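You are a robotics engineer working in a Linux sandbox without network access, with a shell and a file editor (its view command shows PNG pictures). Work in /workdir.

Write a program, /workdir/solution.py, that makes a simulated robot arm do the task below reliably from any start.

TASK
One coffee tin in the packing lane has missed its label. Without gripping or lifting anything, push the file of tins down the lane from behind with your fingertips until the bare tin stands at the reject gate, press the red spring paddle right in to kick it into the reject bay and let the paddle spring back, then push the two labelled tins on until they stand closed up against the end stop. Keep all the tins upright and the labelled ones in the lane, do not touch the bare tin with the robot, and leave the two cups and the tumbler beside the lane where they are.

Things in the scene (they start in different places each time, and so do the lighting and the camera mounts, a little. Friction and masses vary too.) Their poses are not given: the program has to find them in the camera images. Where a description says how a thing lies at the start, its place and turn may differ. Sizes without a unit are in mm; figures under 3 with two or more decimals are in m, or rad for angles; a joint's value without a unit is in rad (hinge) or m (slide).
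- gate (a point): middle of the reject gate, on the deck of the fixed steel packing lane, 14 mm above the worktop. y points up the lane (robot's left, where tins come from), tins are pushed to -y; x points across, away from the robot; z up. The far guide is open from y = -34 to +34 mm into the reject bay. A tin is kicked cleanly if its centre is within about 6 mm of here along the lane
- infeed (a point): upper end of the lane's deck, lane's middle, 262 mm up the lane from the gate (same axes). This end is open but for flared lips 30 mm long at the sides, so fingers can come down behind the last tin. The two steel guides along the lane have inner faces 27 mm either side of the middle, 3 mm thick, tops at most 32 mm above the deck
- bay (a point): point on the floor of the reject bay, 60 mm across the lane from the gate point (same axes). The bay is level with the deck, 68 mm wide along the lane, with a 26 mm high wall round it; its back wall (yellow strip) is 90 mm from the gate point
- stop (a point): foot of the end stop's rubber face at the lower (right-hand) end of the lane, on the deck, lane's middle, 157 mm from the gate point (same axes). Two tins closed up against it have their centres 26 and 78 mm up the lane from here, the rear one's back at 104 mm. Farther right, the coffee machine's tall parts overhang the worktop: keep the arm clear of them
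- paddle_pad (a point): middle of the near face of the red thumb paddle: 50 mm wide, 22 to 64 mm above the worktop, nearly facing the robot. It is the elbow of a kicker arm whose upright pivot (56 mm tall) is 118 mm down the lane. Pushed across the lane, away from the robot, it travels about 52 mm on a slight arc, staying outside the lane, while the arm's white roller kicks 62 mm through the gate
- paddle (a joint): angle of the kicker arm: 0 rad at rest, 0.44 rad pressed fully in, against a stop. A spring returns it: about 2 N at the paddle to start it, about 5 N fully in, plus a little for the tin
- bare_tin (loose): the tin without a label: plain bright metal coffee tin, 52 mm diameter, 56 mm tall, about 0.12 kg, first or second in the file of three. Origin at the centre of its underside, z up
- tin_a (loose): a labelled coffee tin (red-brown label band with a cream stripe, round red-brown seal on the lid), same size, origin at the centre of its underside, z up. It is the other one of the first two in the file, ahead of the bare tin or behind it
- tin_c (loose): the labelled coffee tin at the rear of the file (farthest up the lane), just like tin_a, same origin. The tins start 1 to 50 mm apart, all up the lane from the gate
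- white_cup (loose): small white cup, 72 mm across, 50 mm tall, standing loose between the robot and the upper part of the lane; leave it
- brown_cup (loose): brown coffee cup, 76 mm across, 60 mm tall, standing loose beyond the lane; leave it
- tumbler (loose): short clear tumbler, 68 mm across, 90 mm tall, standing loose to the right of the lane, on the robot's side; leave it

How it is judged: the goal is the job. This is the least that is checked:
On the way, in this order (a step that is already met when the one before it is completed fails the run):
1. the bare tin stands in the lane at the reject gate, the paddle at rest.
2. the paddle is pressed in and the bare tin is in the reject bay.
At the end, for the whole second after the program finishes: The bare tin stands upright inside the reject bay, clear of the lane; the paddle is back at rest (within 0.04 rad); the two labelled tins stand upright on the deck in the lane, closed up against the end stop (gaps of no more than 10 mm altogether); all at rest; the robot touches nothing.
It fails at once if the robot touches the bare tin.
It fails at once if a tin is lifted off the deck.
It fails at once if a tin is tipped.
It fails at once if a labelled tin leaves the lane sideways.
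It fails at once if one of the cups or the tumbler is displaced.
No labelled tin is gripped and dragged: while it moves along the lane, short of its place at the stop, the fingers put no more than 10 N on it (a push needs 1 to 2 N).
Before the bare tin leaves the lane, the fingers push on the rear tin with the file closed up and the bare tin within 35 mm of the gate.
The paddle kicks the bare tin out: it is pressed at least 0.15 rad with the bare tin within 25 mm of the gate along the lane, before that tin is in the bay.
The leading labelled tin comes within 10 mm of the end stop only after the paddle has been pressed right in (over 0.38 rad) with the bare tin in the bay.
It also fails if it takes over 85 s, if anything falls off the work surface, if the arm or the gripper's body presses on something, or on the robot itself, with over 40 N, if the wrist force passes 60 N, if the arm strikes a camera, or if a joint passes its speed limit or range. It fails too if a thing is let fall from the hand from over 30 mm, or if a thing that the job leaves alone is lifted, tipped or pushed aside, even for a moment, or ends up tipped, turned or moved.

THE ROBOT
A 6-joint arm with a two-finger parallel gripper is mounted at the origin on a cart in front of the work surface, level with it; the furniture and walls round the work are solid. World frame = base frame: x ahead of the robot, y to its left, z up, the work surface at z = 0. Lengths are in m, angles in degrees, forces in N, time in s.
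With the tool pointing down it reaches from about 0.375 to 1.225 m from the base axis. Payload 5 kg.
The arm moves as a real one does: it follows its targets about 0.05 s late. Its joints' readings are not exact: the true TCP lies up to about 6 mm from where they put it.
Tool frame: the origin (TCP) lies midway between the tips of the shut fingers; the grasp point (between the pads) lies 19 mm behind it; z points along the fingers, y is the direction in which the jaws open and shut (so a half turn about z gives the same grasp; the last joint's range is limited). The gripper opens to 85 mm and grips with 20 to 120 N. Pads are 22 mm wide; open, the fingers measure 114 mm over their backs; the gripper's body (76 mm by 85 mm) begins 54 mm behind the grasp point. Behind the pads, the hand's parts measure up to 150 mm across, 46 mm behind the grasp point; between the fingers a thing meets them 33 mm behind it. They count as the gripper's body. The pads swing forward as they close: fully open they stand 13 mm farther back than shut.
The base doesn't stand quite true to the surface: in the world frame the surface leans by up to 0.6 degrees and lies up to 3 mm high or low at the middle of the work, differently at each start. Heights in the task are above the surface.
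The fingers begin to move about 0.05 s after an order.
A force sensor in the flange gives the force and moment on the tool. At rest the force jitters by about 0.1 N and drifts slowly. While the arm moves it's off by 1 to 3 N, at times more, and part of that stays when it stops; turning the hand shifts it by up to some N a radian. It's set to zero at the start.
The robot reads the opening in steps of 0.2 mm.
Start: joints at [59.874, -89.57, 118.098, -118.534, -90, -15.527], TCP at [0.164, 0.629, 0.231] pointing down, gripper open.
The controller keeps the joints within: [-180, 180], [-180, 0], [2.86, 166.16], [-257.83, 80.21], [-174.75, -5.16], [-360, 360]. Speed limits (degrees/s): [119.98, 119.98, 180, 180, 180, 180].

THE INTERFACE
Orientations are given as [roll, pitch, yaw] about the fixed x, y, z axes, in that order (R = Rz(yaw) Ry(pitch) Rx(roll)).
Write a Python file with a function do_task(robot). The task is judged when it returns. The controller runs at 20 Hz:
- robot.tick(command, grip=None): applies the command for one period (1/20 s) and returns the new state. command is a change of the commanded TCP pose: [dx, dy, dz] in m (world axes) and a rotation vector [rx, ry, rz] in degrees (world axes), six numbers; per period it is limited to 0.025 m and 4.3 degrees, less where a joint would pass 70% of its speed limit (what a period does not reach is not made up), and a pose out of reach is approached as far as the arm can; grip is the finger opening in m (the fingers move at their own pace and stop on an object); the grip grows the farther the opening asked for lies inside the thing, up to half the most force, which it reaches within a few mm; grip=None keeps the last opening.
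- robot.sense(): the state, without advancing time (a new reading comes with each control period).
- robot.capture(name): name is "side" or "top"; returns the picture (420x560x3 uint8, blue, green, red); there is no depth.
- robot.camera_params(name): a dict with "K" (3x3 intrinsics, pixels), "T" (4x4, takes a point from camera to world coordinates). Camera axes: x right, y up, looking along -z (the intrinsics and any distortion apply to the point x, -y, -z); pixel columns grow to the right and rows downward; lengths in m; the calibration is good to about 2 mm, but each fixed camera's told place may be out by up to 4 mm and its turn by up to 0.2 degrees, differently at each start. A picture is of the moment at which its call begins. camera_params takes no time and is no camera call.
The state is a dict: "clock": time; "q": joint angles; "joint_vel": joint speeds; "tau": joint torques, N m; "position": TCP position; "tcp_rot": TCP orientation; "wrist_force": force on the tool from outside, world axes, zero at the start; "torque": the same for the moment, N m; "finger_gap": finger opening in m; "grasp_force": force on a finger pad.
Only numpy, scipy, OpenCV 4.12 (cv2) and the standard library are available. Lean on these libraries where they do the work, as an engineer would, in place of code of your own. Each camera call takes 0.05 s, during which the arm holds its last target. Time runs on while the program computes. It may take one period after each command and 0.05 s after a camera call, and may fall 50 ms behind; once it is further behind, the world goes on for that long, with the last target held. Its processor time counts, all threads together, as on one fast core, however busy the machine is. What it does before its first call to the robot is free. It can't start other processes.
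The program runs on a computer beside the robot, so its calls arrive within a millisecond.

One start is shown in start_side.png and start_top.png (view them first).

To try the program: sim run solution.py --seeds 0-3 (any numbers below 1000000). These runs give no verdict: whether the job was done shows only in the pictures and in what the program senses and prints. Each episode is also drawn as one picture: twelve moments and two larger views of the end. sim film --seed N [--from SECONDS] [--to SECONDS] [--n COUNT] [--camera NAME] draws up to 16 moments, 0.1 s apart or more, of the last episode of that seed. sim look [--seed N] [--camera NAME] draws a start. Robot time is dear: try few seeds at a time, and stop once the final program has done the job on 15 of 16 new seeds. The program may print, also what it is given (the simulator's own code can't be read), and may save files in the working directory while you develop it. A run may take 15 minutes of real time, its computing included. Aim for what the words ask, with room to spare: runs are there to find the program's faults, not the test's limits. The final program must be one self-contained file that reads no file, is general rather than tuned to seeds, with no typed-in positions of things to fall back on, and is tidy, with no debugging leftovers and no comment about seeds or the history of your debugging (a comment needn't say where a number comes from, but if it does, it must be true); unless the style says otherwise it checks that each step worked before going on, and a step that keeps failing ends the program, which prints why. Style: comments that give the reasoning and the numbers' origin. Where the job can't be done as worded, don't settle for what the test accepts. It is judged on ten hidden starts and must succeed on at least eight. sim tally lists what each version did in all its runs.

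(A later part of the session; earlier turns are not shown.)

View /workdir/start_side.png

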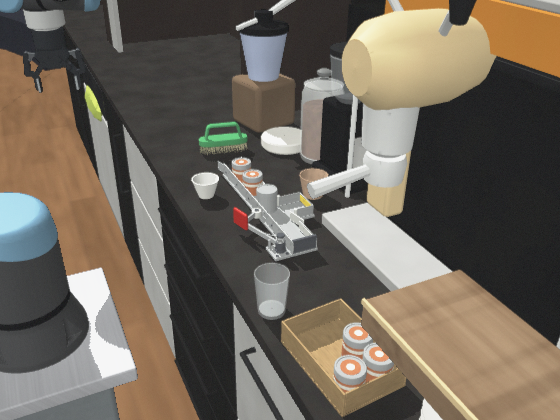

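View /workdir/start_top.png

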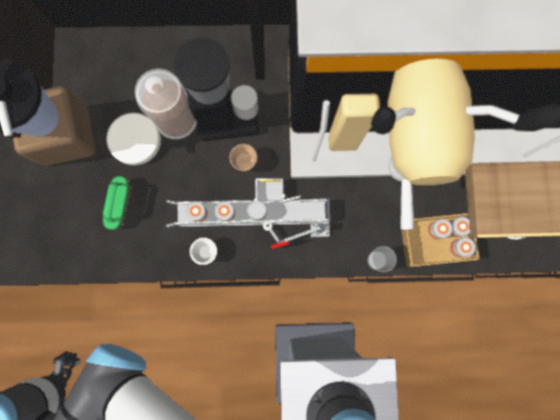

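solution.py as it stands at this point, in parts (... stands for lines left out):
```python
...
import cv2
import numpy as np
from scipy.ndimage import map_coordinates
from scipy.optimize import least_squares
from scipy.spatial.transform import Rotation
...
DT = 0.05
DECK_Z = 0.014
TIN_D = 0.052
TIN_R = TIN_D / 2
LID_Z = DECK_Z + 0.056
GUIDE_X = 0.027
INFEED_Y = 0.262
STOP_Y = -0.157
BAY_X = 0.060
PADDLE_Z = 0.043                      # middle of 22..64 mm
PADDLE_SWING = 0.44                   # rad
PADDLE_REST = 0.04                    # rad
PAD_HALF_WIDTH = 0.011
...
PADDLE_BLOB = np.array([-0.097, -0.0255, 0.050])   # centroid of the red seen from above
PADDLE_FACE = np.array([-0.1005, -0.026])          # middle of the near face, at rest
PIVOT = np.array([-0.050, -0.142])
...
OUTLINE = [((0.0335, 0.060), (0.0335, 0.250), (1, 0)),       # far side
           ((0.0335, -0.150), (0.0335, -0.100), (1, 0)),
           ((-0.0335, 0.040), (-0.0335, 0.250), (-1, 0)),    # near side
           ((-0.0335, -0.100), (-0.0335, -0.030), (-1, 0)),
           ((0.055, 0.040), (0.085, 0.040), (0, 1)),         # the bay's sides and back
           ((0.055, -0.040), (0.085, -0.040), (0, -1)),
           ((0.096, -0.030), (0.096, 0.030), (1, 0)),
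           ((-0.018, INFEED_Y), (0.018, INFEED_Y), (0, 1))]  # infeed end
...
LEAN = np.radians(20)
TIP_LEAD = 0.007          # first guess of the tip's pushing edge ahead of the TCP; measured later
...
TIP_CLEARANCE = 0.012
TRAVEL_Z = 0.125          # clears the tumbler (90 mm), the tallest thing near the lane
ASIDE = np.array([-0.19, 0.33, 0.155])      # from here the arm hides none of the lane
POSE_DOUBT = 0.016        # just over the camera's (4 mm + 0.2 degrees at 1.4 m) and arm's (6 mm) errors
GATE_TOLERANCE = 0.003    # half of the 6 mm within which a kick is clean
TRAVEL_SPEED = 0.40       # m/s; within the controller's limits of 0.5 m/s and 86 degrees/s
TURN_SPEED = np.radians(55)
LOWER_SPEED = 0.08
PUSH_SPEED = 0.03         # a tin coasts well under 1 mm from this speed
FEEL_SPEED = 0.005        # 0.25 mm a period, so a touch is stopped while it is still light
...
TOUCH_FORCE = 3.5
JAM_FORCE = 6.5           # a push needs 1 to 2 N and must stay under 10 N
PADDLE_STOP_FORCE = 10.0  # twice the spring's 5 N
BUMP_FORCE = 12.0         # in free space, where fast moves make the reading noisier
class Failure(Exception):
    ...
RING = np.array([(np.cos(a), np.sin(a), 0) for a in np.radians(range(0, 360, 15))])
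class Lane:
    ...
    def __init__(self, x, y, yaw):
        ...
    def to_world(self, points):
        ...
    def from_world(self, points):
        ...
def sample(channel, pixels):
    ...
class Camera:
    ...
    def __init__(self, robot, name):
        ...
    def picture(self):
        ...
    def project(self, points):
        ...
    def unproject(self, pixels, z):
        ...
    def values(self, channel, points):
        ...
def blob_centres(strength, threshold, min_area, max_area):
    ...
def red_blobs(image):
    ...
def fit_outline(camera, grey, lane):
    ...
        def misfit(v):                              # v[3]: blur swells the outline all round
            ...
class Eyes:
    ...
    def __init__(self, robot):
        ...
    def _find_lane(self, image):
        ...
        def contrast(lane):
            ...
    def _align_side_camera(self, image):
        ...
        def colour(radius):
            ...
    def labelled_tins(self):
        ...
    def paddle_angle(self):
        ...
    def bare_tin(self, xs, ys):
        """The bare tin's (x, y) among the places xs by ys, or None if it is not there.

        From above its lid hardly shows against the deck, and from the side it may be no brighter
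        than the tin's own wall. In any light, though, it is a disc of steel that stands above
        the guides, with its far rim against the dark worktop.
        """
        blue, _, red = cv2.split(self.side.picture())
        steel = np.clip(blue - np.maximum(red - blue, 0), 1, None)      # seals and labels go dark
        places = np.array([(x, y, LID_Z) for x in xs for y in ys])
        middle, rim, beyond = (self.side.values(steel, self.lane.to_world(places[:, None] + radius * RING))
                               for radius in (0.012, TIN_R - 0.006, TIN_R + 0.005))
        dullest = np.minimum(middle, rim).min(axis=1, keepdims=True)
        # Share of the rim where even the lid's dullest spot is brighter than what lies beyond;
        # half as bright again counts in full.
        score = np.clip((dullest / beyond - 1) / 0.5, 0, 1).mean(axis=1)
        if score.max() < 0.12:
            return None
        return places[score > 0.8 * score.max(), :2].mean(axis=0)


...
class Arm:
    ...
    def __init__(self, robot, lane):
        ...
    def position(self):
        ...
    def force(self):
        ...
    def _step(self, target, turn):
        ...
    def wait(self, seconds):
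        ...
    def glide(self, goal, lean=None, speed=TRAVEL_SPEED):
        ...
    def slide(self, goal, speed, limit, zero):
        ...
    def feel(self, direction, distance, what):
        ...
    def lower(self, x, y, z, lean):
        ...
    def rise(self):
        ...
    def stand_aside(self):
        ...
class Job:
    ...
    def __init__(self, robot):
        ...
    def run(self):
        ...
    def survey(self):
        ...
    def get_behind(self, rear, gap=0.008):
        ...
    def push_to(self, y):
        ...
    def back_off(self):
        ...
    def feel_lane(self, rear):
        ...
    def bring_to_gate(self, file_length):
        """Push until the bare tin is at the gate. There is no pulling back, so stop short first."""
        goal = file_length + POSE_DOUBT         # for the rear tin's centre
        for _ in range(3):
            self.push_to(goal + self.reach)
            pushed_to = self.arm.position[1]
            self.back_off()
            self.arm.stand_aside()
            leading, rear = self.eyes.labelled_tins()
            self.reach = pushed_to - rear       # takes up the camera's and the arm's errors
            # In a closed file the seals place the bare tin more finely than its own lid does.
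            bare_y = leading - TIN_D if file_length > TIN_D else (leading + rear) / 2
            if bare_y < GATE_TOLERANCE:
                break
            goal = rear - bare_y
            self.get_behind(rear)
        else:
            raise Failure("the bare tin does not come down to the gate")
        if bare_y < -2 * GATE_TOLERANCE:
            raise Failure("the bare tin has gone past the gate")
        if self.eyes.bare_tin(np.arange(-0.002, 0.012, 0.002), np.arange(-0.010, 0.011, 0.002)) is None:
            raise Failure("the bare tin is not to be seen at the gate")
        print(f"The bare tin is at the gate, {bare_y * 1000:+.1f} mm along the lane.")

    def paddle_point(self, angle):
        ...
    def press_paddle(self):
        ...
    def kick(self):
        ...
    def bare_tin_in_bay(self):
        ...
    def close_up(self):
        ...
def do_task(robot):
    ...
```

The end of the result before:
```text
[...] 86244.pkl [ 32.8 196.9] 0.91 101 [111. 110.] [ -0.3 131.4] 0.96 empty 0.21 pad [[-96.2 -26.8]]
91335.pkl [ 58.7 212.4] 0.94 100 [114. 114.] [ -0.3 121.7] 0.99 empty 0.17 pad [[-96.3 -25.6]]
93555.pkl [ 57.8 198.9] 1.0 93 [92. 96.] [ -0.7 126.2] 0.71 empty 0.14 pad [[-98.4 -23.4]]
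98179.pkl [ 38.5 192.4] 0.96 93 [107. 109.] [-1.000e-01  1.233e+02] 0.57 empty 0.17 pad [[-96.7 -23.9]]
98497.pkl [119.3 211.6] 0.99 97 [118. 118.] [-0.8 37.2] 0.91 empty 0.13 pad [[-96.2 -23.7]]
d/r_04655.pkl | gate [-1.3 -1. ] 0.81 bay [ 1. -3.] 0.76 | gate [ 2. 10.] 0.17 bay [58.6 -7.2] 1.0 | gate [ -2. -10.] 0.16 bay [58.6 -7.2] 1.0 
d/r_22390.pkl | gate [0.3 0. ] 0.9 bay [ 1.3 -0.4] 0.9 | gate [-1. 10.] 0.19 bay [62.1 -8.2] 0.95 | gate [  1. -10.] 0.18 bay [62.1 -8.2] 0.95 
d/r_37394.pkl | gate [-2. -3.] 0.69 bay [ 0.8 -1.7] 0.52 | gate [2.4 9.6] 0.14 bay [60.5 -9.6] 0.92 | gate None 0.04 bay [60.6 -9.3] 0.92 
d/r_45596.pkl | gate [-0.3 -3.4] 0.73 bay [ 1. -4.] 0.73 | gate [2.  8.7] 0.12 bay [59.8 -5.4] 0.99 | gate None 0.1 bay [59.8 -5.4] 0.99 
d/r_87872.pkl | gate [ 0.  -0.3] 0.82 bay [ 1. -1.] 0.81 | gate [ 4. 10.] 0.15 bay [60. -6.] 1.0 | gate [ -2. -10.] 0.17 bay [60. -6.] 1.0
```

```bash
cd /workdir; python3 - <<'E'
s=open('solution.py').read()
s=s.replace("        if score.max() < 0.12:\n","        if score.max() < 0.3:       # measured: over 0.5 on the lid, under 0.25 on an empty gate or bay\n")
s=s.replace("np.arange(-0.002, 0.012, 0.002)","np.arange(-0.004, 0.012, 0.002)")
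open('solution.py','w').write(s)
import subprocess,cv2,pickle,glob,numpy as np
D={f[-9:-4]:pickle.load(open(f,'rb'))['side'][1][0].astype(float) for f in glob.glob('d/q_*')}
for n in range(20,36):
    p=subprocess.run(['sim','look','--seed',str(n)],capture_output=True,text=True).stdout.split()[-1]
    im=cv2.imread(p).astype(float);print(n,min(D,key=lambda k:abs(D[k]-im).mean()),end='; ')
E
sed -i 's/< 0.1"/< 0.3"/g' off.py
```

```text
20 98179; 21 30976; 22 10086; 23 03663; 24 25718; 25 46181; 26 46613; 27 03085; 28 66694; 29 98497; 30 93555; 31 80202; 32 91335; 33 31129; 34 69858; 35 86244;
```

```bash
cd /workdir; cat solution.py wrap.txt > dev.py; for s in 106 20 25 31; do sim run dev.py --seeds $s | grep -v "^1 run"; done; python3 off.py | grep r_
```

```text
seed 106: ran (52.3 s)
  peaks (forces smoothed over 0.04 s; joint_speed as a share of its limit): {'wrist_N': 15.64, 'joint_speed': 0.52}
  printed:
    The bare tin is at the gate, -0.1 mm along the lane.
    The paddle went right in and is back at rest; the bare tin is in the bay.
    The labelled tins are at the end stop; their gaps measure +0.9 mm.
    Done.
    log 00914 t 51.0
seed 106 drawn, picture: /workdir/pics/film_42_106.png
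seed 20: ran (51.22 s, 0.07 s of it while the program computed)
  peaks (forces smoothed over 0.04 s; joint_speed as a share of its limit): {'wrist_N': 14.53, 'joint_speed': 0.55}
  printed:
    The bare tin is at the gate, -0.1 mm along the lane.
    The paddle went right in and is back at rest; the bare tin is in the bay.
    The labelled tins are at the end stop; their gaps measure +2.3 mm.
    Done.
    log 98179 t 49.85
seed 20 drawn, picture: /workdir/pics/film_43_20.png
seed 25: ran (51.85 s, 0.05 s of it while the program computed)
  peaks (forces smoothed over 0.04 s; joint_speed as a share of its limit): {'wrist_N': 11.68, 'joint_speed': 0.57}
  printed:
    The bare tin is at the gate, -0.3 mm along the lane.
    The paddle went right in and is back at rest; the bare tin is in the bay.
    The labelled tins are at the end stop; their gaps measure +1.4 mm.
    Done.
    log 46181 t 50.5
seed 25 drawn, picture: /workdir/pics/film_44_25.png
seed 31: ran (53.75 s)
  peaks (forces smoothed over 0.04 s; joint_speed as a share of its limit): {'wrist_N': 14.74, 'joint_speed': 0.51}
  printed:
    The bare tin is at the gate, +0.0 mm along the lane.
    The paddle went right in and is back at rest; the bare tin is in the bay.
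    The labelled tins are at the end stop; their gaps measure -0.6 mm.
    Done.
    log 80202 t 52.45
seed 31 drawn, picture: /workdir/pics/film_45_31.png
d/r_00914.pkl | gate [-0.2 -1.8] 0.67 bay [ 0.8 -1.6] 0.67 | gate None 0.14 bay [60.6 -4.1] 0.7 | gate None 0.16 bay [60.7 -4.4] 0.69 
d/r_04655.pkl | gate [-1.3 -1. ] 0.81 bay [ 1. -3.] 0.76 | gate None 0.17 bay [58.6 -7.2] 1.0 | gate None 0.16 bay [58.6 -7.2] 1.0 
d/r_22390.pkl | gate [0.3 0. ] 0.9 bay [ 1.3 -0.4] 0.9 | gate None 0.19 bay [62.1 -8.2] 0.95 | gate None 0.18 bay [62.1 -8.2] 0.95 
d/r_37394.pkl | gate [-2. -3.] 0.69 bay [ 0.8 -1.7] 0.52 | gate None 0.14 bay [60.5 -9.6] 0.92 | gate None 0.04 bay [60.6 -9.3] 0.92 
d/r_45596.pkl | gate [-0.3 -3.4] 0.73 bay [ 1. -4.] 0.73 | gate None 0.12 bay [59.8 -5.4] 0.99 | gate None 0.1 bay [59.8 -5.4] 0.99 
d/r_46181.pkl | gate [-0.4 -1.1] 0.57 bay [ 1.1 -1.4] 0.5 | gate None 0.17 bay [59.8 -8. ] 0.95 | gate None 0.15 bay [60. -8.] 0.94 
d/r_80202.pkl | gate [-1. -3.] 0.91 bay [ 0.7 -3. ] 0.82 | gate None 0.17 bay [60.2 -9.9] 1.0 | gate None 0.0 bay [60.2 -9.9] 1.0 
d/r_87872.pkl | gate [ 0.  -0.3] 0.82 bay [ 1. -1.] 0.81 | gate None 0.15 bay [60. -6.] 1.0 | gate None 0.17 bay [60. -6.] 1.0 
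d/r_98179.pkl | gate [0.8 4.2] 0.42 bay [1.4 7.9] 0.43 | gate None 0.16 bay [63.2 -1.4] 0.75 | gate None 0.2 bay [63.1 -1.3] 0.75
```

```bash
cd /workdir; sed -i 's/measured: over 0.5 on the lid/measured: over 0.4 on the lid/' solution.py; cat solution.py
```

```text
"""Reject the unlabelled coffee tin from the packing lane, pushing with shut fingertips only.

Plan
  1. Find the lane and the tins in the camera pictures.
  2. Come down behind the rear tin, and feel for the deck and the guides: the cameras and the
     arm's readings may together be out by over 10 mm, too much for a 54 mm lane.
  3. Push the file to just short of the gate, stand aside, measure, push the rest. Tins and
     gate are measured in the same camera, so its calibration error drops out.
  4. Press the paddle along its arc until its hard stop is felt, and let it back slowly.
  5. Push the labelled tins on until the end stop is felt.
Each step is checked in the pictures; one that keeps failing ends the program with the reason.

Lengths are in m. The lane frame has its origin on the worktop under the gate point, x across
the lane away from the robot, y up the lane and z up.
"""
import cv2
import numpy as np
from scipy.ndimage import map_coordinates
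from scipy.optimize import least_squares
from scipy.spatial.transform import Rotation

# ---- Dimensions from the task description ----
DT = 0.05
DECK_Z = 0.014
TIN_D = 0.052
TIN_R = TIN_D / 2
LID_Z = DECK_Z + 0.056
GUIDE_X = 0.027
INFEED_Y = 0.262
STOP_Y = -0.157
BAY_X = 0.060
PADDLE_Z = 0.043                      # middle of 22..64 mm
PADDLE_SWING = 0.44                   # rad
PADDLE_REST = 0.04                    # rad
PAD_HALF_WIDTH = 0.011

# ---- The fixture's own shape in the lane frame, measured in rectified top pictures ----
PADDLE_BLOB = np.array([-0.097, -0.0255, 0.050])   # centroid of the red seen from above
PADDLE_FACE = np.array([-0.1005, -0.026])          # middle of the near face, at rest
PIVOT = np.array([-0.050, -0.142])
# Straight stretches of the steel's outline at deck level: from, to, outward normal.
OUTLINE = [((0.0335, 0.060), (0.0335, 0.250), (1, 0)),       # far side
           ((0.0335, -0.150), (0.0335, -0.100), (1, 0)),
           ((-0.0335, 0.040), (-0.0335, 0.250), (-1, 0)),    # near side
           ((-0.0335, -0.100), (-0.0335, -0.030), (-1, 0)),
           ((0.055, 0.040), (0.085, 0.040), (0, 1)),         # the bay's sides and back
           ((0.055, -0.040), (0.085, -0.040), (0, -1)),
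           ((0.096, -0.030), (0.096, 0.030), (1, 0)),
           ((-0.018, INFEED_Y), (0.018, INFEED_Y), (0, 1))]  # infeed end

# ---- How the hand is used ----
# The jaws' axis lies along the lane, so only the pads' 22 mm width is between the guides and
# passes the bay. Leaning back keeps the knuckles off the tins: the very tip does the pushing.
LEAN = np.radians(20)
TIP_LEAD = 0.007          # first guess of the tip's pushing edge ahead of the TCP; measured later
# A tin tips when friction x height of the push passes its radius. With the tip's lower edge
# this far above the deck, its pushing edge is about 17 mm up: safe up to a friction of 1.5.
TIP_CLEARANCE = 0.012
TRAVEL_Z = 0.125          # clears the tumbler (90 mm), the tallest thing near the lane
ASIDE = np.array([-0.19, 0.33, 0.155])      # from here the arm hides none of the lane
POSE_DOUBT = 0.016        # just over the camera's (4 mm + 0.2 degrees at 1.4 m) and arm's (6 mm) errors
GATE_TOLERANCE = 0.003    # half of the 6 mm within which a kick is clean

TRAVEL_SPEED = 0.40       # m/s; within the controller's limits of 0.5 m/s and 86 degrees/s
TURN_SPEED = np.radians(55)
LOWER_SPEED = 0.08
PUSH_SPEED = 0.03         # a tin coasts well under 1 mm from this speed
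FEEL_SPEED = 0.005        # 0.25 mm a period, so a touch is stopped while it is still light

# Forces in N, above the reading at the start of a move. Motion alone shifts that by 1 to 3 N.
TOUCH_FORCE = 3.5
JAM_FORCE = 6.5           # a push needs 1 to 2 N and must stay under 10 N
PADDLE_STOP_FORCE = 10.0  # twice the spring's 5 N
BUMP_FORCE = 12.0         # in free space, where fast moves make the reading noisier


class Failure(Exception):
    """A step did not work and cannot be put right."""


# =============================== Seeing ===============================

RING = np.array([(np.cos(a), np.sin(a), 0) for a in np.radians(range(0, 360, 15))])


class Lane:
    """Pose of the lane on the worktop."""

    def __init__(self, x, y, yaw):
        self.origin = np.array([x, y, 0.0])
        self.yaw = yaw
        self.rot = Rotation.from_euler("z", yaw)
        self.axes = self.rot.as_matrix()

    def to_world(self, points):
        return np.asarray(points) @ self.axes.T + self.origin

    def from_world(self, points):
        return (np.asarray(points) - self.origin) @ self.axes


def sample(channel, pixels):
    """Interpolated values of a one-channel picture at (column, row) places."""
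    return map_coordinates(channel, [pixels[..., 1], pixels[..., 0]], order=1, mode="nearest")


class Camera:
    """A fixed pinhole camera."""

    def __init__(self, robot, name):
        self.robot, self.name = robot, name
        params = robot.camera_params(name)
        k, pose = np.array(params["K"], float), np.array(params["T"], float)
        self.focal = np.diag(k)[:2].copy()
        self.centre = k[:2, 2].copy()
        self.axes = pose[:3, :3] * [1, -1, -1]      # right, down, forward
        self.place = pose[:3, 3]

    def picture(self):
        """Mean of two frames, to quieten the pixel noise."""
        return np.mean([self.robot.capture(self.name) for _ in range(2)], axis=0, dtype=np.float32)

    def project(self, points):
        local = (points - self.place) @ self.axes
        return local[..., :2] / local[..., 2:] * self.focal + self.centre

    def unproject(self, pixels, z):
        """World points at height z that are seen at these pixels."""
        flat = (pixels - self.centre) / self.focal
        rays = np.concatenate([flat, np.ones_like(flat[..., :1])], axis=-1) @ self.axes.T
        return self.place + rays * (z - self.place[2]) / rays[..., 2:]

    def values(self, channel, points):
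        """Values of a one-channel picture at world points."""
        return sample(channel, self.project(points))


def blob_centres(strength, threshold, min_area, max_area):
    """Sub-pixel centres of the patches where strength passes the threshold."""
    count, labels, stats, _ = cv2.connectedComponentsWithStats((strength > threshold).astype(np.uint8))
    centres = []
    for i in range(1, count):
        left, top, width, height, area = stats[i]
        if min_area <= area <= max_area:
            # Take in the blurred rim too, weighted by its strength.
            left, top = max(left - 1, 0), max(top - 1, 0)
            box = np.s_[top:top + height + 2, left:left + width + 2]
            patch = cv2.dilate((labels[box] == i).astype(np.uint8), np.ones((3, 3), np.uint8))
            m = cv2.moments(patch * np.clip(strength[box] - threshold / 2, 0, None))
            centres.append([left + m["m10"] / m["m00"], top + m["m01"] / m["m00"]])
    return np.array(centres).reshape(-1, 2)


def red_blobs(image):
    """Pure red patches of about the paddle's size. Seals, labels and wood hold too much green."""
    blue, green, red = cv2.split(image)
    return blob_centres(red - 2 * np.maximum(green, blue), 25, 20, 500)


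def fit_outline(camera, grey, lane):
    """Refine a lane pose on the edges of the bright steel against the dark worktop.

    Returns the pose and the share of the outline that was found within 2 mm of the model.
    """
    points, normals = [], []
    for start, end, normal in OUTLINE:
        count = int(np.linalg.norm(np.subtract(end, start)) / 0.003) + 1    # about one a pixel
        points += [(x, y, DECK_Z) for x, y in np.linspace(start, end, count)]
        normals += [(*normal, 0)] * count
    points, normals = np.array(points), np.array(normals, float)
    step = 0.0005
    reach = np.arange(0.012, -0.012, -step)         # scan from outside in
    for _ in range(3):
        scans = camera.values(grey, lane.to_world(points[:, None] + normals[:, None] * reach[:, None]))
        # Each scan has its own, low, level, so that steel in shadow still counts as steel.
        dark = np.median(scans[:, 0])
        level = dark + np.maximum(0.35 * (scans.max(axis=1) - dark), 15)
        first = np.argmax(scans > level[:, None], axis=1)
        seen = np.flatnonzero(first > 0)
        if len(seen) < len(points) / 2:
            return lane, 0.0
        inner, outer = scans[seen, first[seen]], scans[seen, first[seen] - 1]
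        offsets = reach[first[seen]] + step * (inner - level[seen]) / (inner - outer)
        edges = lane.to_world(points[seen] + normals[seen] * offsets[:, None])

        def misfit(v):                              # v[3]: blur swells the outline all round
            return ((Lane(*v[:3]).from_world(edges) - points[seen]) * normals[seen]).sum(axis=1) - v[3]

        fit = least_squares(misfit, [*lane.origin[:2], lane.yaw, 0.0], loss="soft_l1",
                            f_scale=0.001, x_scale=0.001, gtol=1e-12)
        lane = Lane(*fit.x[:3])
    return lane, np.sum(np.abs(fit.fun) < 0.002) / len(points)


class Eyes:
    """Finds the lane once, and then the tins and the paddle in the lane's frame."""

    def __init__(self, robot):
        self.top, self.side = Camera(robot, "top"), Camera(robot, "side")
        self.lane = self._find_lane(self.top.picture())
        self._align_side_camera(self.side.picture())

    def _find_lane(self, image):
        """Hang the lane's outline on the red paddle, try turns about it, then fit the edges."""
        grey = image.mean(axis=2)
        middles = np.array([(*np.add(a, b) / 2, DECK_Z) for a, b, _ in OUTLINE])
        across = np.array([(*normal, 0) for _, _, normal in OUTLINE]) * 0.006

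        def contrast(lane):
            return np.sum(self.top.values(grey, lane.to_world(middles - across))
                          - self.top.values(grey, lane.to_world(middles + across)))

        for paddle in self.top.unproject(red_blobs(image), PADDLE_BLOB[2]):
            guesses = [Lane(*(paddle - Lane(0, 0, yaw).to_world(PADDLE_BLOB))[:2], yaw)
                       for yaw in np.radians(np.arange(-30, 31))]
            lane, share = fit_outline(self.top, grey, max(guesses, key=contrast))
            if share > 0.6:
                return lane
        raise Failure("the lane was not found in the top picture")

    def _align_side_camera(self, image):
        """Shift the side camera's picture so that both cameras agree on where the lids are.

        At its low angle, calibration errors alone can move a lid 10 mm along the lane.
        """
        orange = image[..., 2] - image[..., 0]
        lids = np.array([(0, y, LID_Z) for y in self.labelled_tins()])
        steps = np.arange(-10, 10.1, 0.5)
        shifts = np.array([(u, v) for u in steps for v in steps])

        def colour(radius):
            ring = self.side.project(self.lane.to_world(lids[:, None] + radius * RING))
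            return sample(orange, ring.reshape(-1, 2) + shifts[:, None]).mean(axis=1)

        # A seal is orange from about 8 to 17 mm out, with white inside it and steel round it.
        score = colour(0.013) - (colour(0.003) + colour(0.022)) / 2
        if score.max() < 30:
            raise Failure("the labelled tins were not found in the side picture")
        self.side.centre += shifts[np.argmax(score)]

    def labelled_tins(self):
        """Places along the lane of the two labelled tins, the leading one first."""
        blue, _, red = cv2.split(self.top.picture())
        # A seal is an orange ring about 12 pixels across; the lane's steel has no colour.
        seals = self.lane.from_world(self.top.unproject(blob_centres(red - blue, 40, 30, 200), LID_Z))
        places = sorted(y for x, y, _ in seals if abs(x) < 0.015 and STOP_Y < y < INFEED_Y)
        if len(places) != 2:
            raise Failure(f"{len(places)} labelled tins are to be seen in the lane, not 2")
        return places

    def paddle_angle(self):
        """Angle of the kicker arm, in rad; near 0 at rest."""
        blobs = self.lane.from_world(self.top.unproject(red_blobs(self.top.picture()), PADDLE_BLOB[2]))
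        rest = complex(*(PADDLE_BLOB[:2] - PIVOT))
        for x, y, _ in blobs:
            if np.hypot(x - PADDLE_BLOB[0], y - PADDLE_BLOB[1]) < 0.065:      # within its travel
                return np.angle(rest / complex(x - PIVOT[0], y - PIVOT[1]))
        raise Failure("the paddle is not to be seen")

    def bare_tin(self, xs, ys):
        """The bare tin's (x, y) among the places xs by ys, or None if it is not there.

        From above its lid hardly shows against the deck, and from the side it may be no brighter
        than the tin's own wall. In any light, though, it is a disc of steel that stands above
        the guides, with its far rim against the dark worktop.
        """
        blue, _, red = cv2.split(self.side.picture())
        steel = np.clip(blue - np.maximum(red - blue, 0), 1, None)      # seals and labels go dark
        places = np.array([(x, y, LID_Z) for x in xs for y in ys])
        middle, rim, beyond = (self.side.values(steel, self.lane.to_world(places[:, None] + radius * RING))
                               for radius in (0.012, TIN_R - 0.006, TIN_R + 0.005))
        dullest = np.minimum(middle, rim).min(axis=1, keepdims=True)
        # Share of the rim where even the lid's dullest spot is brighter than what lies beyond;
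        # half as bright again counts in full.
        score = np.clip((dullest / beyond - 1) / 0.5, 0, 1).mean(axis=1)
        if score.max() < 0.3:       # measured: over 0.4 on the lid, under 0.25 on an empty gate or bay
            return None
        return places[score > 0.8 * score.max(), :2].mean(axis=0)


# =============================== Moving ===============================

class Arm:
    """Moves the TCP through points given in the lane frame, the fingers always shut."""

    def __init__(self, robot, lane):
        self.robot, self.lane = robot, lane
        self.state = robot.sense()
        self.target = self.position
        self.turn = lane.rot.inv() * Rotation.from_euler("xyz", self.state["tcp_rot"], degrees=True)

    @property
    def position(self):
        return self.lane.from_world(self.state["position"])

    @property
    def force(self):
        return np.asarray(self.state["wrist_force"]) @ self.lane.axes

    def _step(self, target, turn):
        move = self.lane.axes @ (target - self.target)
        spin = self.lane.axes @ (turn * self.turn.inv()).as_rotvec(degrees=True)
        self.state = self.robot.tick([*move, *spin], grip=0.0)
        self.target, self.turn = np.array(target, float), turn

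    def wait(self, seconds):
        """Hold still, and return the mean force over the last half of the wait."""
        forces = []
        for _ in range(round(seconds / DT)):
            self._step(self.target, self.turn)
            forces.append(self.force)
        return np.mean(forces[len(forces) // 2:], axis=0)

    def glide(self, goal, lean=None, speed=TRAVEL_SPEED):
        """Go through free space with a soft start and stop, taking up the given lean on the way."""
        start, first = self.target, self.turn
        last = first if lean is None else Rotation.from_euler("x", np.pi - lean)
        spin = (last * first.inv()).as_rotvec()
        distance = np.linalg.norm(goal - start)
        # A cosine ramp peaks at pi/2 of its mean speed; the last term holds it to 1.5 m/s^2.
        seconds = np.pi / 2 * max(distance / speed, np.linalg.norm(spin) / TURN_SPEED,
                                  np.sqrt(2 * distance / 1.5))
        count = int(seconds / DT) + 1
        zero = self.force
        for i in range(1, count + 1):
            share = (1 - np.cos(np.pi * i / count)) / 2
            self._step(start + share * (goal - start), Rotation.from_rotvec(share * spin) * first)
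            if np.linalg.norm(self.force - zero) > BUMP_FORCE:
                self._step(self.position, self.turn)
                raise Failure("the hand bumped into something")
            zero += 0.2 * (self.force - zero)       # turning the hand shifts the sensor's zero

    def slide(self, goal, speed, limit, zero):
        """Go straight at a steady speed. True if stopped early by a resistance of limit.

        Rubbing adds forces across the motion, so those are allowed to be larger.
        """
        start = self.target
        distance = np.linalg.norm(goal - start)
        heading = (goal - start) / max(distance, 1e-9)
        count = int(distance / (speed * DT)) + 1
        for i in range(1, count + 1):
            self._step(start + (goal - start) * i / count, self.turn)
            force = self.force - zero
            if -force @ heading > limit or np.linalg.norm(force) > 1.5 * limit:
                self._step(self.position, self.turn)    # drop what the arm still lags behind
                return True
        return False

    def feel(self, direction, distance, what):
        """Creep in a direction until something is touched, and return the TCP there."""
        direction = np.array(direction, float)
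        if not self.slide(self.target + distance * direction, FEEL_SPEED, TOUCH_FORCE, self.wait(0.2)):
            raise Failure(f"{what} was not felt where it should be")
        return self.target

    def lower(self, x, y, z, lean):
        """Travel to above a point and come straight down on it, ready to stop on anything."""
        self.glide(np.array([x, y, TRAVEL_Z]), lean)
        self.glide(np.array([x, y, LID_Z + POSE_DOUBT]))    # nothing can be met above the lids
        if self.slide(np.array([x, y, z]), LOWER_SPEED, JAM_FORCE, self.wait(0.15)):
            raise Failure("the fingers met something on the way down")
        self.wait(0.15)
        if np.linalg.norm(self.position - self.target) > 0.002:
            raise Failure("the arm did not reach its target")

    def rise(self):
        self.glide(np.array([*self.target[:2], TRAVEL_Z]))

    def stand_aside(self):
        """Rise and move up the lane and towards the robot, out of both cameras' way."""
        self.rise()
        self.glide(ASIDE, LEAN)
        self.wait(0.1)


# =============================== The job ===============================

class Job:
    """The steps of the job, and what has been learnt by touch along the way."""

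    def __init__(self, robot):
        self.eyes = Eyes(robot)
        self.arm = Arm(robot, self.eyes.lane)
        # Where the arm's readings put the lane's middle and the pushing height. Until both are
        # felt, the height allows for the doubt in it.
        self.middle_x = 0.0
        self.push_z = DECK_Z + POSE_DOUBT
        self.reach = TIN_R + TIP_LEAD       # from the TCP to the centre of the tin it pushes

    def run(self):
        rear, file_length = self.survey()
        self.feel_lane(rear)
        self.bring_to_gate(file_length)
        self.kick()
        self.close_up()

    def survey(self):
        """The rear tin's place, and how far ahead of it the bare tin is in a closed file."""
        leading, rear = self.eyes.labelled_tins()
        # With gaps of 1 to 50 mm, the seals are at most 102 mm apart if they are neighbours
        # and at least 106 mm apart if the bare tin stands between them.
        return rear, (1 if rear - leading > 2 * TIN_D else 2) * TIN_D

    def get_behind(self, rear, gap=0.008):
        """Bring the tip down into the lane, a gap behind the tin whose centre is at y = rear."""
        self.arm.lower(self.middle_x, rear + self.reach + gap, self.push_z, LEAN)

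    def push_to(self, y):
        """Push down the lane until the TCP is at y. If a tin catches, ease off and try again."""
        goal = np.array([self.middle_x, y, self.push_z])
        for _ in range(3):
            if not self.arm.slide(goal, PUSH_SPEED, JAM_FORCE, self.arm.wait(0.15)):
                self.arm.wait(0.15)
                return
            print("A tin caught; easing off.")
            self.back_off()
        raise Failure("the tins keep jamming in the lane")

    def back_off(self):
        """Draw the tip back from the tin, so that the next move cannot rub on it."""
        self.arm.glide(self.arm.target + [0, 0.010, 0])

    def feel_lane(self, rear):
        """Come down behind the file and find the deck and the lane's middle by touch."""
        arm = self.arm
        self.get_behind(rear, POSE_DOUBT + 0.004)
        # The rear tin may stand at the very end: go in until the tip is surely over the deck
        # and between the straight guides, even after backing off.
        self.push_to(min(arm.target[1], INFEED_Y - 2 * POSE_DOUBT - 0.010))
        self.back_off()
        y = arm.target[1]
        self.push_z = arm.feel([0, 0, -1], 2 * POSE_DOUBT, "the deck")[2] + TIP_CLEARANCE
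        play = 2 * (GUIDE_X - PAD_HALF_WIDTH)       # the tip's travel from guide to guide
        for _ in range(2):
            arm.glide(np.array([0, y, self.push_z]))
            near = arm.feel([-1, 0, 0], play / 2 + POSE_DOUBT, "the near guide")[0]
            # The far guide's place follows from the near one's, so most of the way can be quick.
            arm.glide(arm.target + [play - 0.009, 0, 0])
            far = arm.feel([1, 0, 0], 0.015, "the far guide")[0]
            if abs(far - near - play) < 0.003:
                self.middle_x = (near + far) / 2
                arm.glide(np.array([self.middle_x, y, self.push_z]))
                return
        raise Failure("the guides were not felt the lane's width apart")

    def bring_to_gate(self, file_length):
        """Push until the bare tin is at the gate. There is no pulling back, so stop short first."""
        goal = file_length + POSE_DOUBT         # for the rear tin's centre
        for _ in range(3):
            self.push_to(goal + self.reach)
            pushed_to = self.arm.position[1]
            self.back_off()
            self.arm.stand_aside()
            leading, rear = self.eyes.labelled_tins()
            self.reach = pushed_to - rear       # takes up the camera's and the arm's errors
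            # In a closed file the seals place the bare tin more finely than its own lid does.
            bare_y = leading - TIN_D if file_length > TIN_D else (leading + rear) / 2
            if bare_y < GATE_TOLERANCE:
                break
            goal = rear - bare_y
            self.get_behind(rear)
        else:
            raise Failure("the bare tin does not come down to the gate")
        if bare_y < -2 * GATE_TOLERANCE:
            raise Failure("the bare tin has gone past the gate")
        if self.eyes.bare_tin(np.arange(-0.004, 0.012, 0.002), np.arange(-0.010, 0.011, 0.002)) is None:
            raise Failure("the bare tin is not to be seen at the gate")
        print(f"The bare tin is at the gate, {bare_y * 1000:+.1f} mm along the lane.")

    def paddle_point(self, angle):
        """TCP that holds the paddle at an angle, pushing its middle with the sides of the pads."""
        face = complex(*(PADDLE_FACE - PIVOT)) * np.exp(-1j * angle) + complex(*PIVOT)
        worktop = self.push_z - TIP_CLEARANCE - DECK_Z
        return np.array([face.real - PAD_HALF_WIDTH + self.middle_x, face.imag, worktop + PADDLE_Z])

    def press_paddle(self):
        """Press the paddle and let it back. True if its hard stop was met at full travel."""
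        arm = self.arm
        clear = self.paddle_point(0) - [0.012, 0, 0]    # with room for the face's 13 degree turn
        arm.lower(*clear, lean=0.0)
        zero = arm.wait(0.15)
        # Slow enough not to throw the tin, and at a creep from 6 mm before the stop. The arc
        # runs on past the stop, so that it is the force that ends the press.
        creep_from = PADDLE_SWING - 0.05
        passed, stopped = [clear], False
        for angle in [*np.linspace(0, creep_from, 5), PADDLE_SWING + 0.08]:
            point = self.paddle_point(angle)
            speed = PUSH_SPEED if angle <= creep_from else FEEL_SPEED
            stopped = arm.slide(point, speed, PADDLE_STOP_FORCE, zero)
            if stopped:
                break
            passed.append(point)
        short_by = self.paddle_point(PADDLE_SWING)[0] - arm.position[0]
        arm.wait(0.3)
        for point in reversed(passed):          # the spring keeps the paddle on the fingers
            arm.slide(point, 2 * PUSH_SPEED, np.inf, zero)
        return stopped and short_by < 0.005     # 5 mm is 0.04 rad of the swing

    def kick(self):
        """Kick the bare tin into the bay and see the paddle back at rest."""
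        at_rest = self.eyes.paddle_angle()      # comparing with this cancels the lane fit's error
        for _ in range(2):
            right_in = self.press_paddle()
            self.arm.stand_aside()
            if abs(self.eyes.paddle_angle() - at_rest) > PADDLE_REST:
                raise Failure("the paddle has not sprung back")
            if right_in and self.bare_tin_in_bay():
                print("The paddle went right in and is back at rest; the bare tin is in the bay.")
                return
            print("The kick fell short.")
        raise Failure("the paddle does not kick the bare tin into the bay")

    def bare_tin_in_bay(self):
        """True if the bare tin is seen clear of the lane, and so of the fingers' path."""
        bare = self.eyes.bare_tin(np.arange(0, BAY_X + 0.012, 0.002), np.arange(-0.016, 0.017, 0.002))
        return bare is not None and bare[0] > GUIDE_X + TIN_R

    def close_up(self):
        """Push the labelled tins on until the end stop is felt through them."""
        seated = STOP_Y + TIN_R + TIN_D         # the rear tin's centre
        _, rear = self.eyes.labelled_tins()
        for _ in range(2):
            self.get_behind(rear)
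            # Creep from 6 mm before the stop is due to at most 8 mm after.
            self.push_to(min(seated + 0.006, rear) + self.reach)
            self.arm.feel([0, -1, 0], 0.014, "the end stop")
            self.back_off()
            self.arm.stand_aside()
            _, rear = self.eyes.labelled_tins()
            if rear < seated + 0.005:           # half of the 10 mm of gaps allowed
                break
        else:
            raise Failure("the labelled tins do not close up against the end stop")
        if not self.bare_tin_in_bay():
            raise Failure("the bare tin is no longer in the bay")
        print(f"The labelled tins are at the end stop; their gaps measure {(rear - seated) * 1000:+.1f} mm.")


def do_task(robot):
    try:
        Job(robot).run()
    except Failure as failure:
        print(f"Stopped: {failure}.")
    else:
        print("Done.")
```

```bash
cd /workdir; sed -i 's/def glide(self, goal, lean=None, speed=TRAVEL_SPEED)/def glide(self, goal, lean=None)/; s#max(distance / speed, np#max(distance / TRAVEL_SPEED, np#; s/In any light, though, it is a disc/Lit or shaded, though, it is a disc/; s/the tallest thing near the lane/the tallest loose thing by the lane/' solution.py; sim run solution.py --seeds 200-207 | grep -v drawn
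```

```text
seed 200: ran (52.25 s)
  peaks (forces smoothed over 0.04 s; joint_speed as a share of its limit): {'wrist_N': 14.86, 'joint_speed': 0.5}
  printed:
    The bare tin is at the gate, +0.0 mm along the lane.
    The paddle went right in and is back at rest; the bare tin is in the bay.
    The labelled tins are at the end stop; their gaps measure +0.4 mm.
    Done.
seed 201: ran (52.3 s)
  peaks (forces smoothed over 0.04 s; joint_speed as a share of its limit): {'wrist_N': 11.6, 'joint_speed': 0.49}
  printed:
    The bare tin is at the gate, -0.5 mm along the lane.
    The paddle went right in and is back at rest; the bare tin is in the bay.
    The labelled tins are at the end stop; their gaps measure +0.5 mm.
    Done.
seed 202: ran (53.45 s)
  peaks (forces smoothed over 0.04 s; joint_speed as a share of its limit): {'wrist_N': 12.23, 'joint_speed': 0.55}
  printed:
    The bare tin is at the gate, -0.3 mm along the lane.
    The paddle went right in and is back at rest; the bare tin is in the bay.
    The labelled tins are at the end stop; their gaps measure +0.7 mm.
    Done.
seed 203: ran (52.8 s)
  peaks (forces smoothed over 0.04 s; joint_speed as a share of its limit): {'wrist_N': 13.31, 'joint_speed': 0.47}
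  printed:
    The bare tin is at the gate, -0.1 mm along the lane.
    The paddle went right in and is back at rest; the bare tin is in the bay.
    The labelled tins are at the end stop; their gaps measure -0.6 mm.
    Done.
seed 204: ran (52.2 s)
  peaks (forces smoothed over 0.04 s; joint_speed as a share of its limit): {'wrist_N': 12.5, 'joint_speed': 0.46}
  printed:
    The bare tin is at the gate, +0.3 mm along the lane.
    The paddle went right in and is back at rest; the bare tin is in the bay.
    The labelled tins are at the end stop; their gaps measure +0.3 mm.
    Done.
seed 205: ran (52.1 s)
  peaks (forces smoothed over 0.04 s; joint_speed as a share of its limit): {'wrist_N': 13.16, 'joint_speed': 0.45}
  printed:
    The bare tin is at the gate, +0.0 mm along the lane.
    The paddle went right in and is back at rest; the bare tin is in the bay.
    The labelled tins are at the end stop; their gaps measure +0.9 mm.
    Done.
seed 206: ran (52.0 s)
  peaks (forces smoothed over 0.04 s; joint_speed as a share of its limit): {'wrist_N': 14.66, 'joint_speed': 0.48}
  printed:
    The bare tin is at the gate, +0.2 mm along the lane.
    The paddle went right in and is back at rest; the bare tin is in the bay.
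    The labelled tins are at the end stop; their gaps measure +1.9 mm.
    Done.
seed 207: ran (50.6 s)
  peaks (forces smoothed over 0.04 s; joint_speed as a share of its limit): {'wrist_N': 11.47, 'joint_speed': 0.56}
  printed:
    The bare tin is at the gate, -0.4 mm along the lane.
    The paddle went right in and is back at rest; the bare tin is in the bay.
    The labelled tins are at the end stop; their gaps measure +1.2 mm.
    Done.
8 run
```

```bash
cd /workdir; sim run solution.py --seeds 208-215 | grep -v drawn; sim tally; python3 - <<'E'
import cv2,glob,numpy as np
T=[]
for n in range(200,216):
    im=cv2.imread(glob.glob('pics/film_*_%d.png'%n)[0])
    T.append(np.hstack([im[675+135:675+305,190:450],im[675+150:675+320,800:1000]]))
cv2.imwrite('i.png',cv2.resize(np.vstack([np.hstack(T[i:i+4]) for i in range(0,16,4)]),None,fx=1.08,fy=1.08))
E
```

View /workdir/i.png

```text
seed 208: ran (53.4 s)
  peaks (forces smoothed over 0.04 s; joint_speed as a share of its limit): {'wrist_N': 14.7, 'joint_speed': 0.46}
  printed:
    The bare tin is at the gate, +0.0 mm along the lane.
    The paddle went right in and is back at rest; the bare tin is in the bay.
    The labelled tins are at the end stop; their gaps measure -1.3 mm.
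    Done.
seed 209: ran (52.4 s)
  peaks (forces smoothed over 0.04 s; joint_speed as a share of its limit): {'wrist_N': 11.44, 'joint_speed': 0.49}
  printed:
    The bare tin is at the gate, -0.0 mm along the lane.
    The paddle went right in and is back at rest; the bare tin is in the bay.
    The labelled tins are at the end stop; their gaps measure +0.4 mm.
    Done.
seed 210: ran (52.75 s)
  peaks (forces smoothed over 0.04 s; joint_speed as a share of its limit): {'wrist_N': 14.51, 'joint_speed': 0.52}
  printed:
    The bare tin is at the gate, +0.1 mm along the lane.
    The paddle went right in and is back at rest; the bare tin is in the bay.
    The labelled tins are at the end stop; their gaps measure +0.5 mm.
    Done.
seed 211: ran (52.2 s)
  peaks (forces smoothed over 0.04 s; joint_speed as a share of its limit): {'wrist_N': 12.1, 'joint_speed': 0.51}
  printed:
    The bare tin is at the gate, +0.1 mm along the lane.
    The paddle went right in and is back at rest; the bare tin is in the bay.
    The labelled tins are at the end stop; their gaps measure +0.6 mm.
    Done.
seed 212: ran (52.7 s)
  peaks (forces smoothed over 0.04 s; joint_speed as a share of its limit): {'wrist_N': 14.49, 'joint_speed': 0.52}
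  printed:
    The bare tin is at the gate, -0.4 mm along the lane.
    The paddle went right in and is back at rest; the bare tin is in the bay.
    The labelled tins are at the end stop; their gaps measure +1.3 mm.
    Done.
seed 213: ran (51.5 s)
  peaks (forces smoothed over 0.04 s; joint_speed as a share of its limit): {'wrist_N': 14.42, 'joint_speed': 0.46}
  printed:
    The bare tin is at the gate, -0.5 mm along the lane.
    The paddle went right in and is back at rest; the bare tin is in the bay.
    The labelled tins are at the end stop; their gaps measure +0.6 mm.
    Done.
seed 214: ran (51.85 s)
  peaks (forces smoothed over 0.04 s; joint_speed as a share of its limit): {'wrist_N': 15.23, 'joint_speed': 0.58}
  printed:
    The bare tin is at the gate, -0.2 mm along the lane.
    The paddle went right in and is back at rest; the bare tin is in the bay.
    The labelled tins are at the end stop; their gaps measure -0.5 mm.
    Done.
seed 215: ran (54.05 s)
  peaks (forces smoothed over 0.04 s; joint_speed as a share of its limit): {'wrist_N': 11.91, 'joint_speed': 0.54}
  printed:
    The bare tin is at the gate, -0.4 mm along the lane.
    The paddle went right in and is back at rest; the bare tin is in the bay.
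    The labelled tins are at the end stop; their gaps measure +1.0 mm.
    Done.
8 run
version 1, probe.py: 8 runs, on seeds 0-7; peak wrist force 0 N, highest fall 0 mm, largest shift of a thing to be left alone 0 mm
version 2, dev.py: 1 runs, on seeds 0; peak wrist force 6 N, highest fall 0 mm, largest shift of a thing to be left alone 0 mm
version 3, dev.py: 1 runs, on seeds 0; peak wrist force 11 N, highest fall 0 mm, largest shift of a thing to be left alone 0 mm
version 4, dev.py: 4 runs, on seeds 1-4; peak wrist force 15 N, highest fall 0 mm, largest shift of a thing to be left alone 0 mm
version 5, solution.py: 10 runs, on seeds 100-109; peak wrist force 16 N, highest fall 0 mm, largest shift of a thing to be left alone 0 mm
version 6, probe.py: 17 runs, on seeds 20-35,106; peak wrist force 0 N, highest fall 0 mm, largest shift of a thing to be left alone 0 mm
version 7, dev.py: 4 runs, on seeds 20,25,31,106; peak wrist force 16 N, highest fall 0 mm, largest shift of a thing to be left alone 0 mm
version 8, solution.py as it stands: 16 runs, on seeds 200-215; peak wrist force 15 N, highest fall 0 mm, largest shift of a thing to be left alone 0 mm
```

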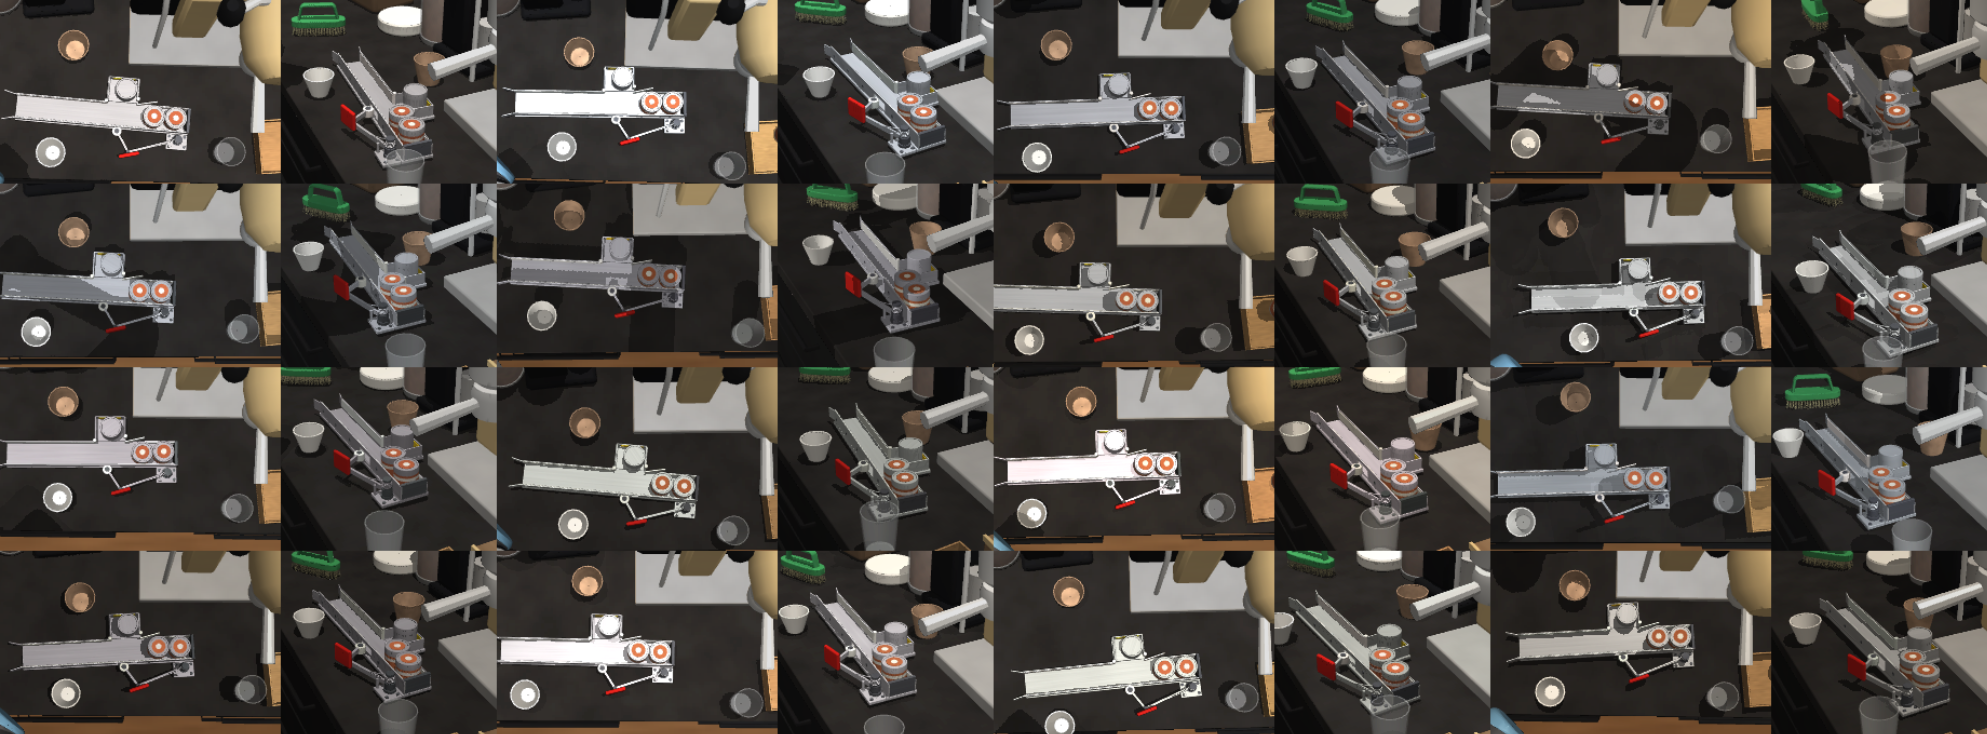

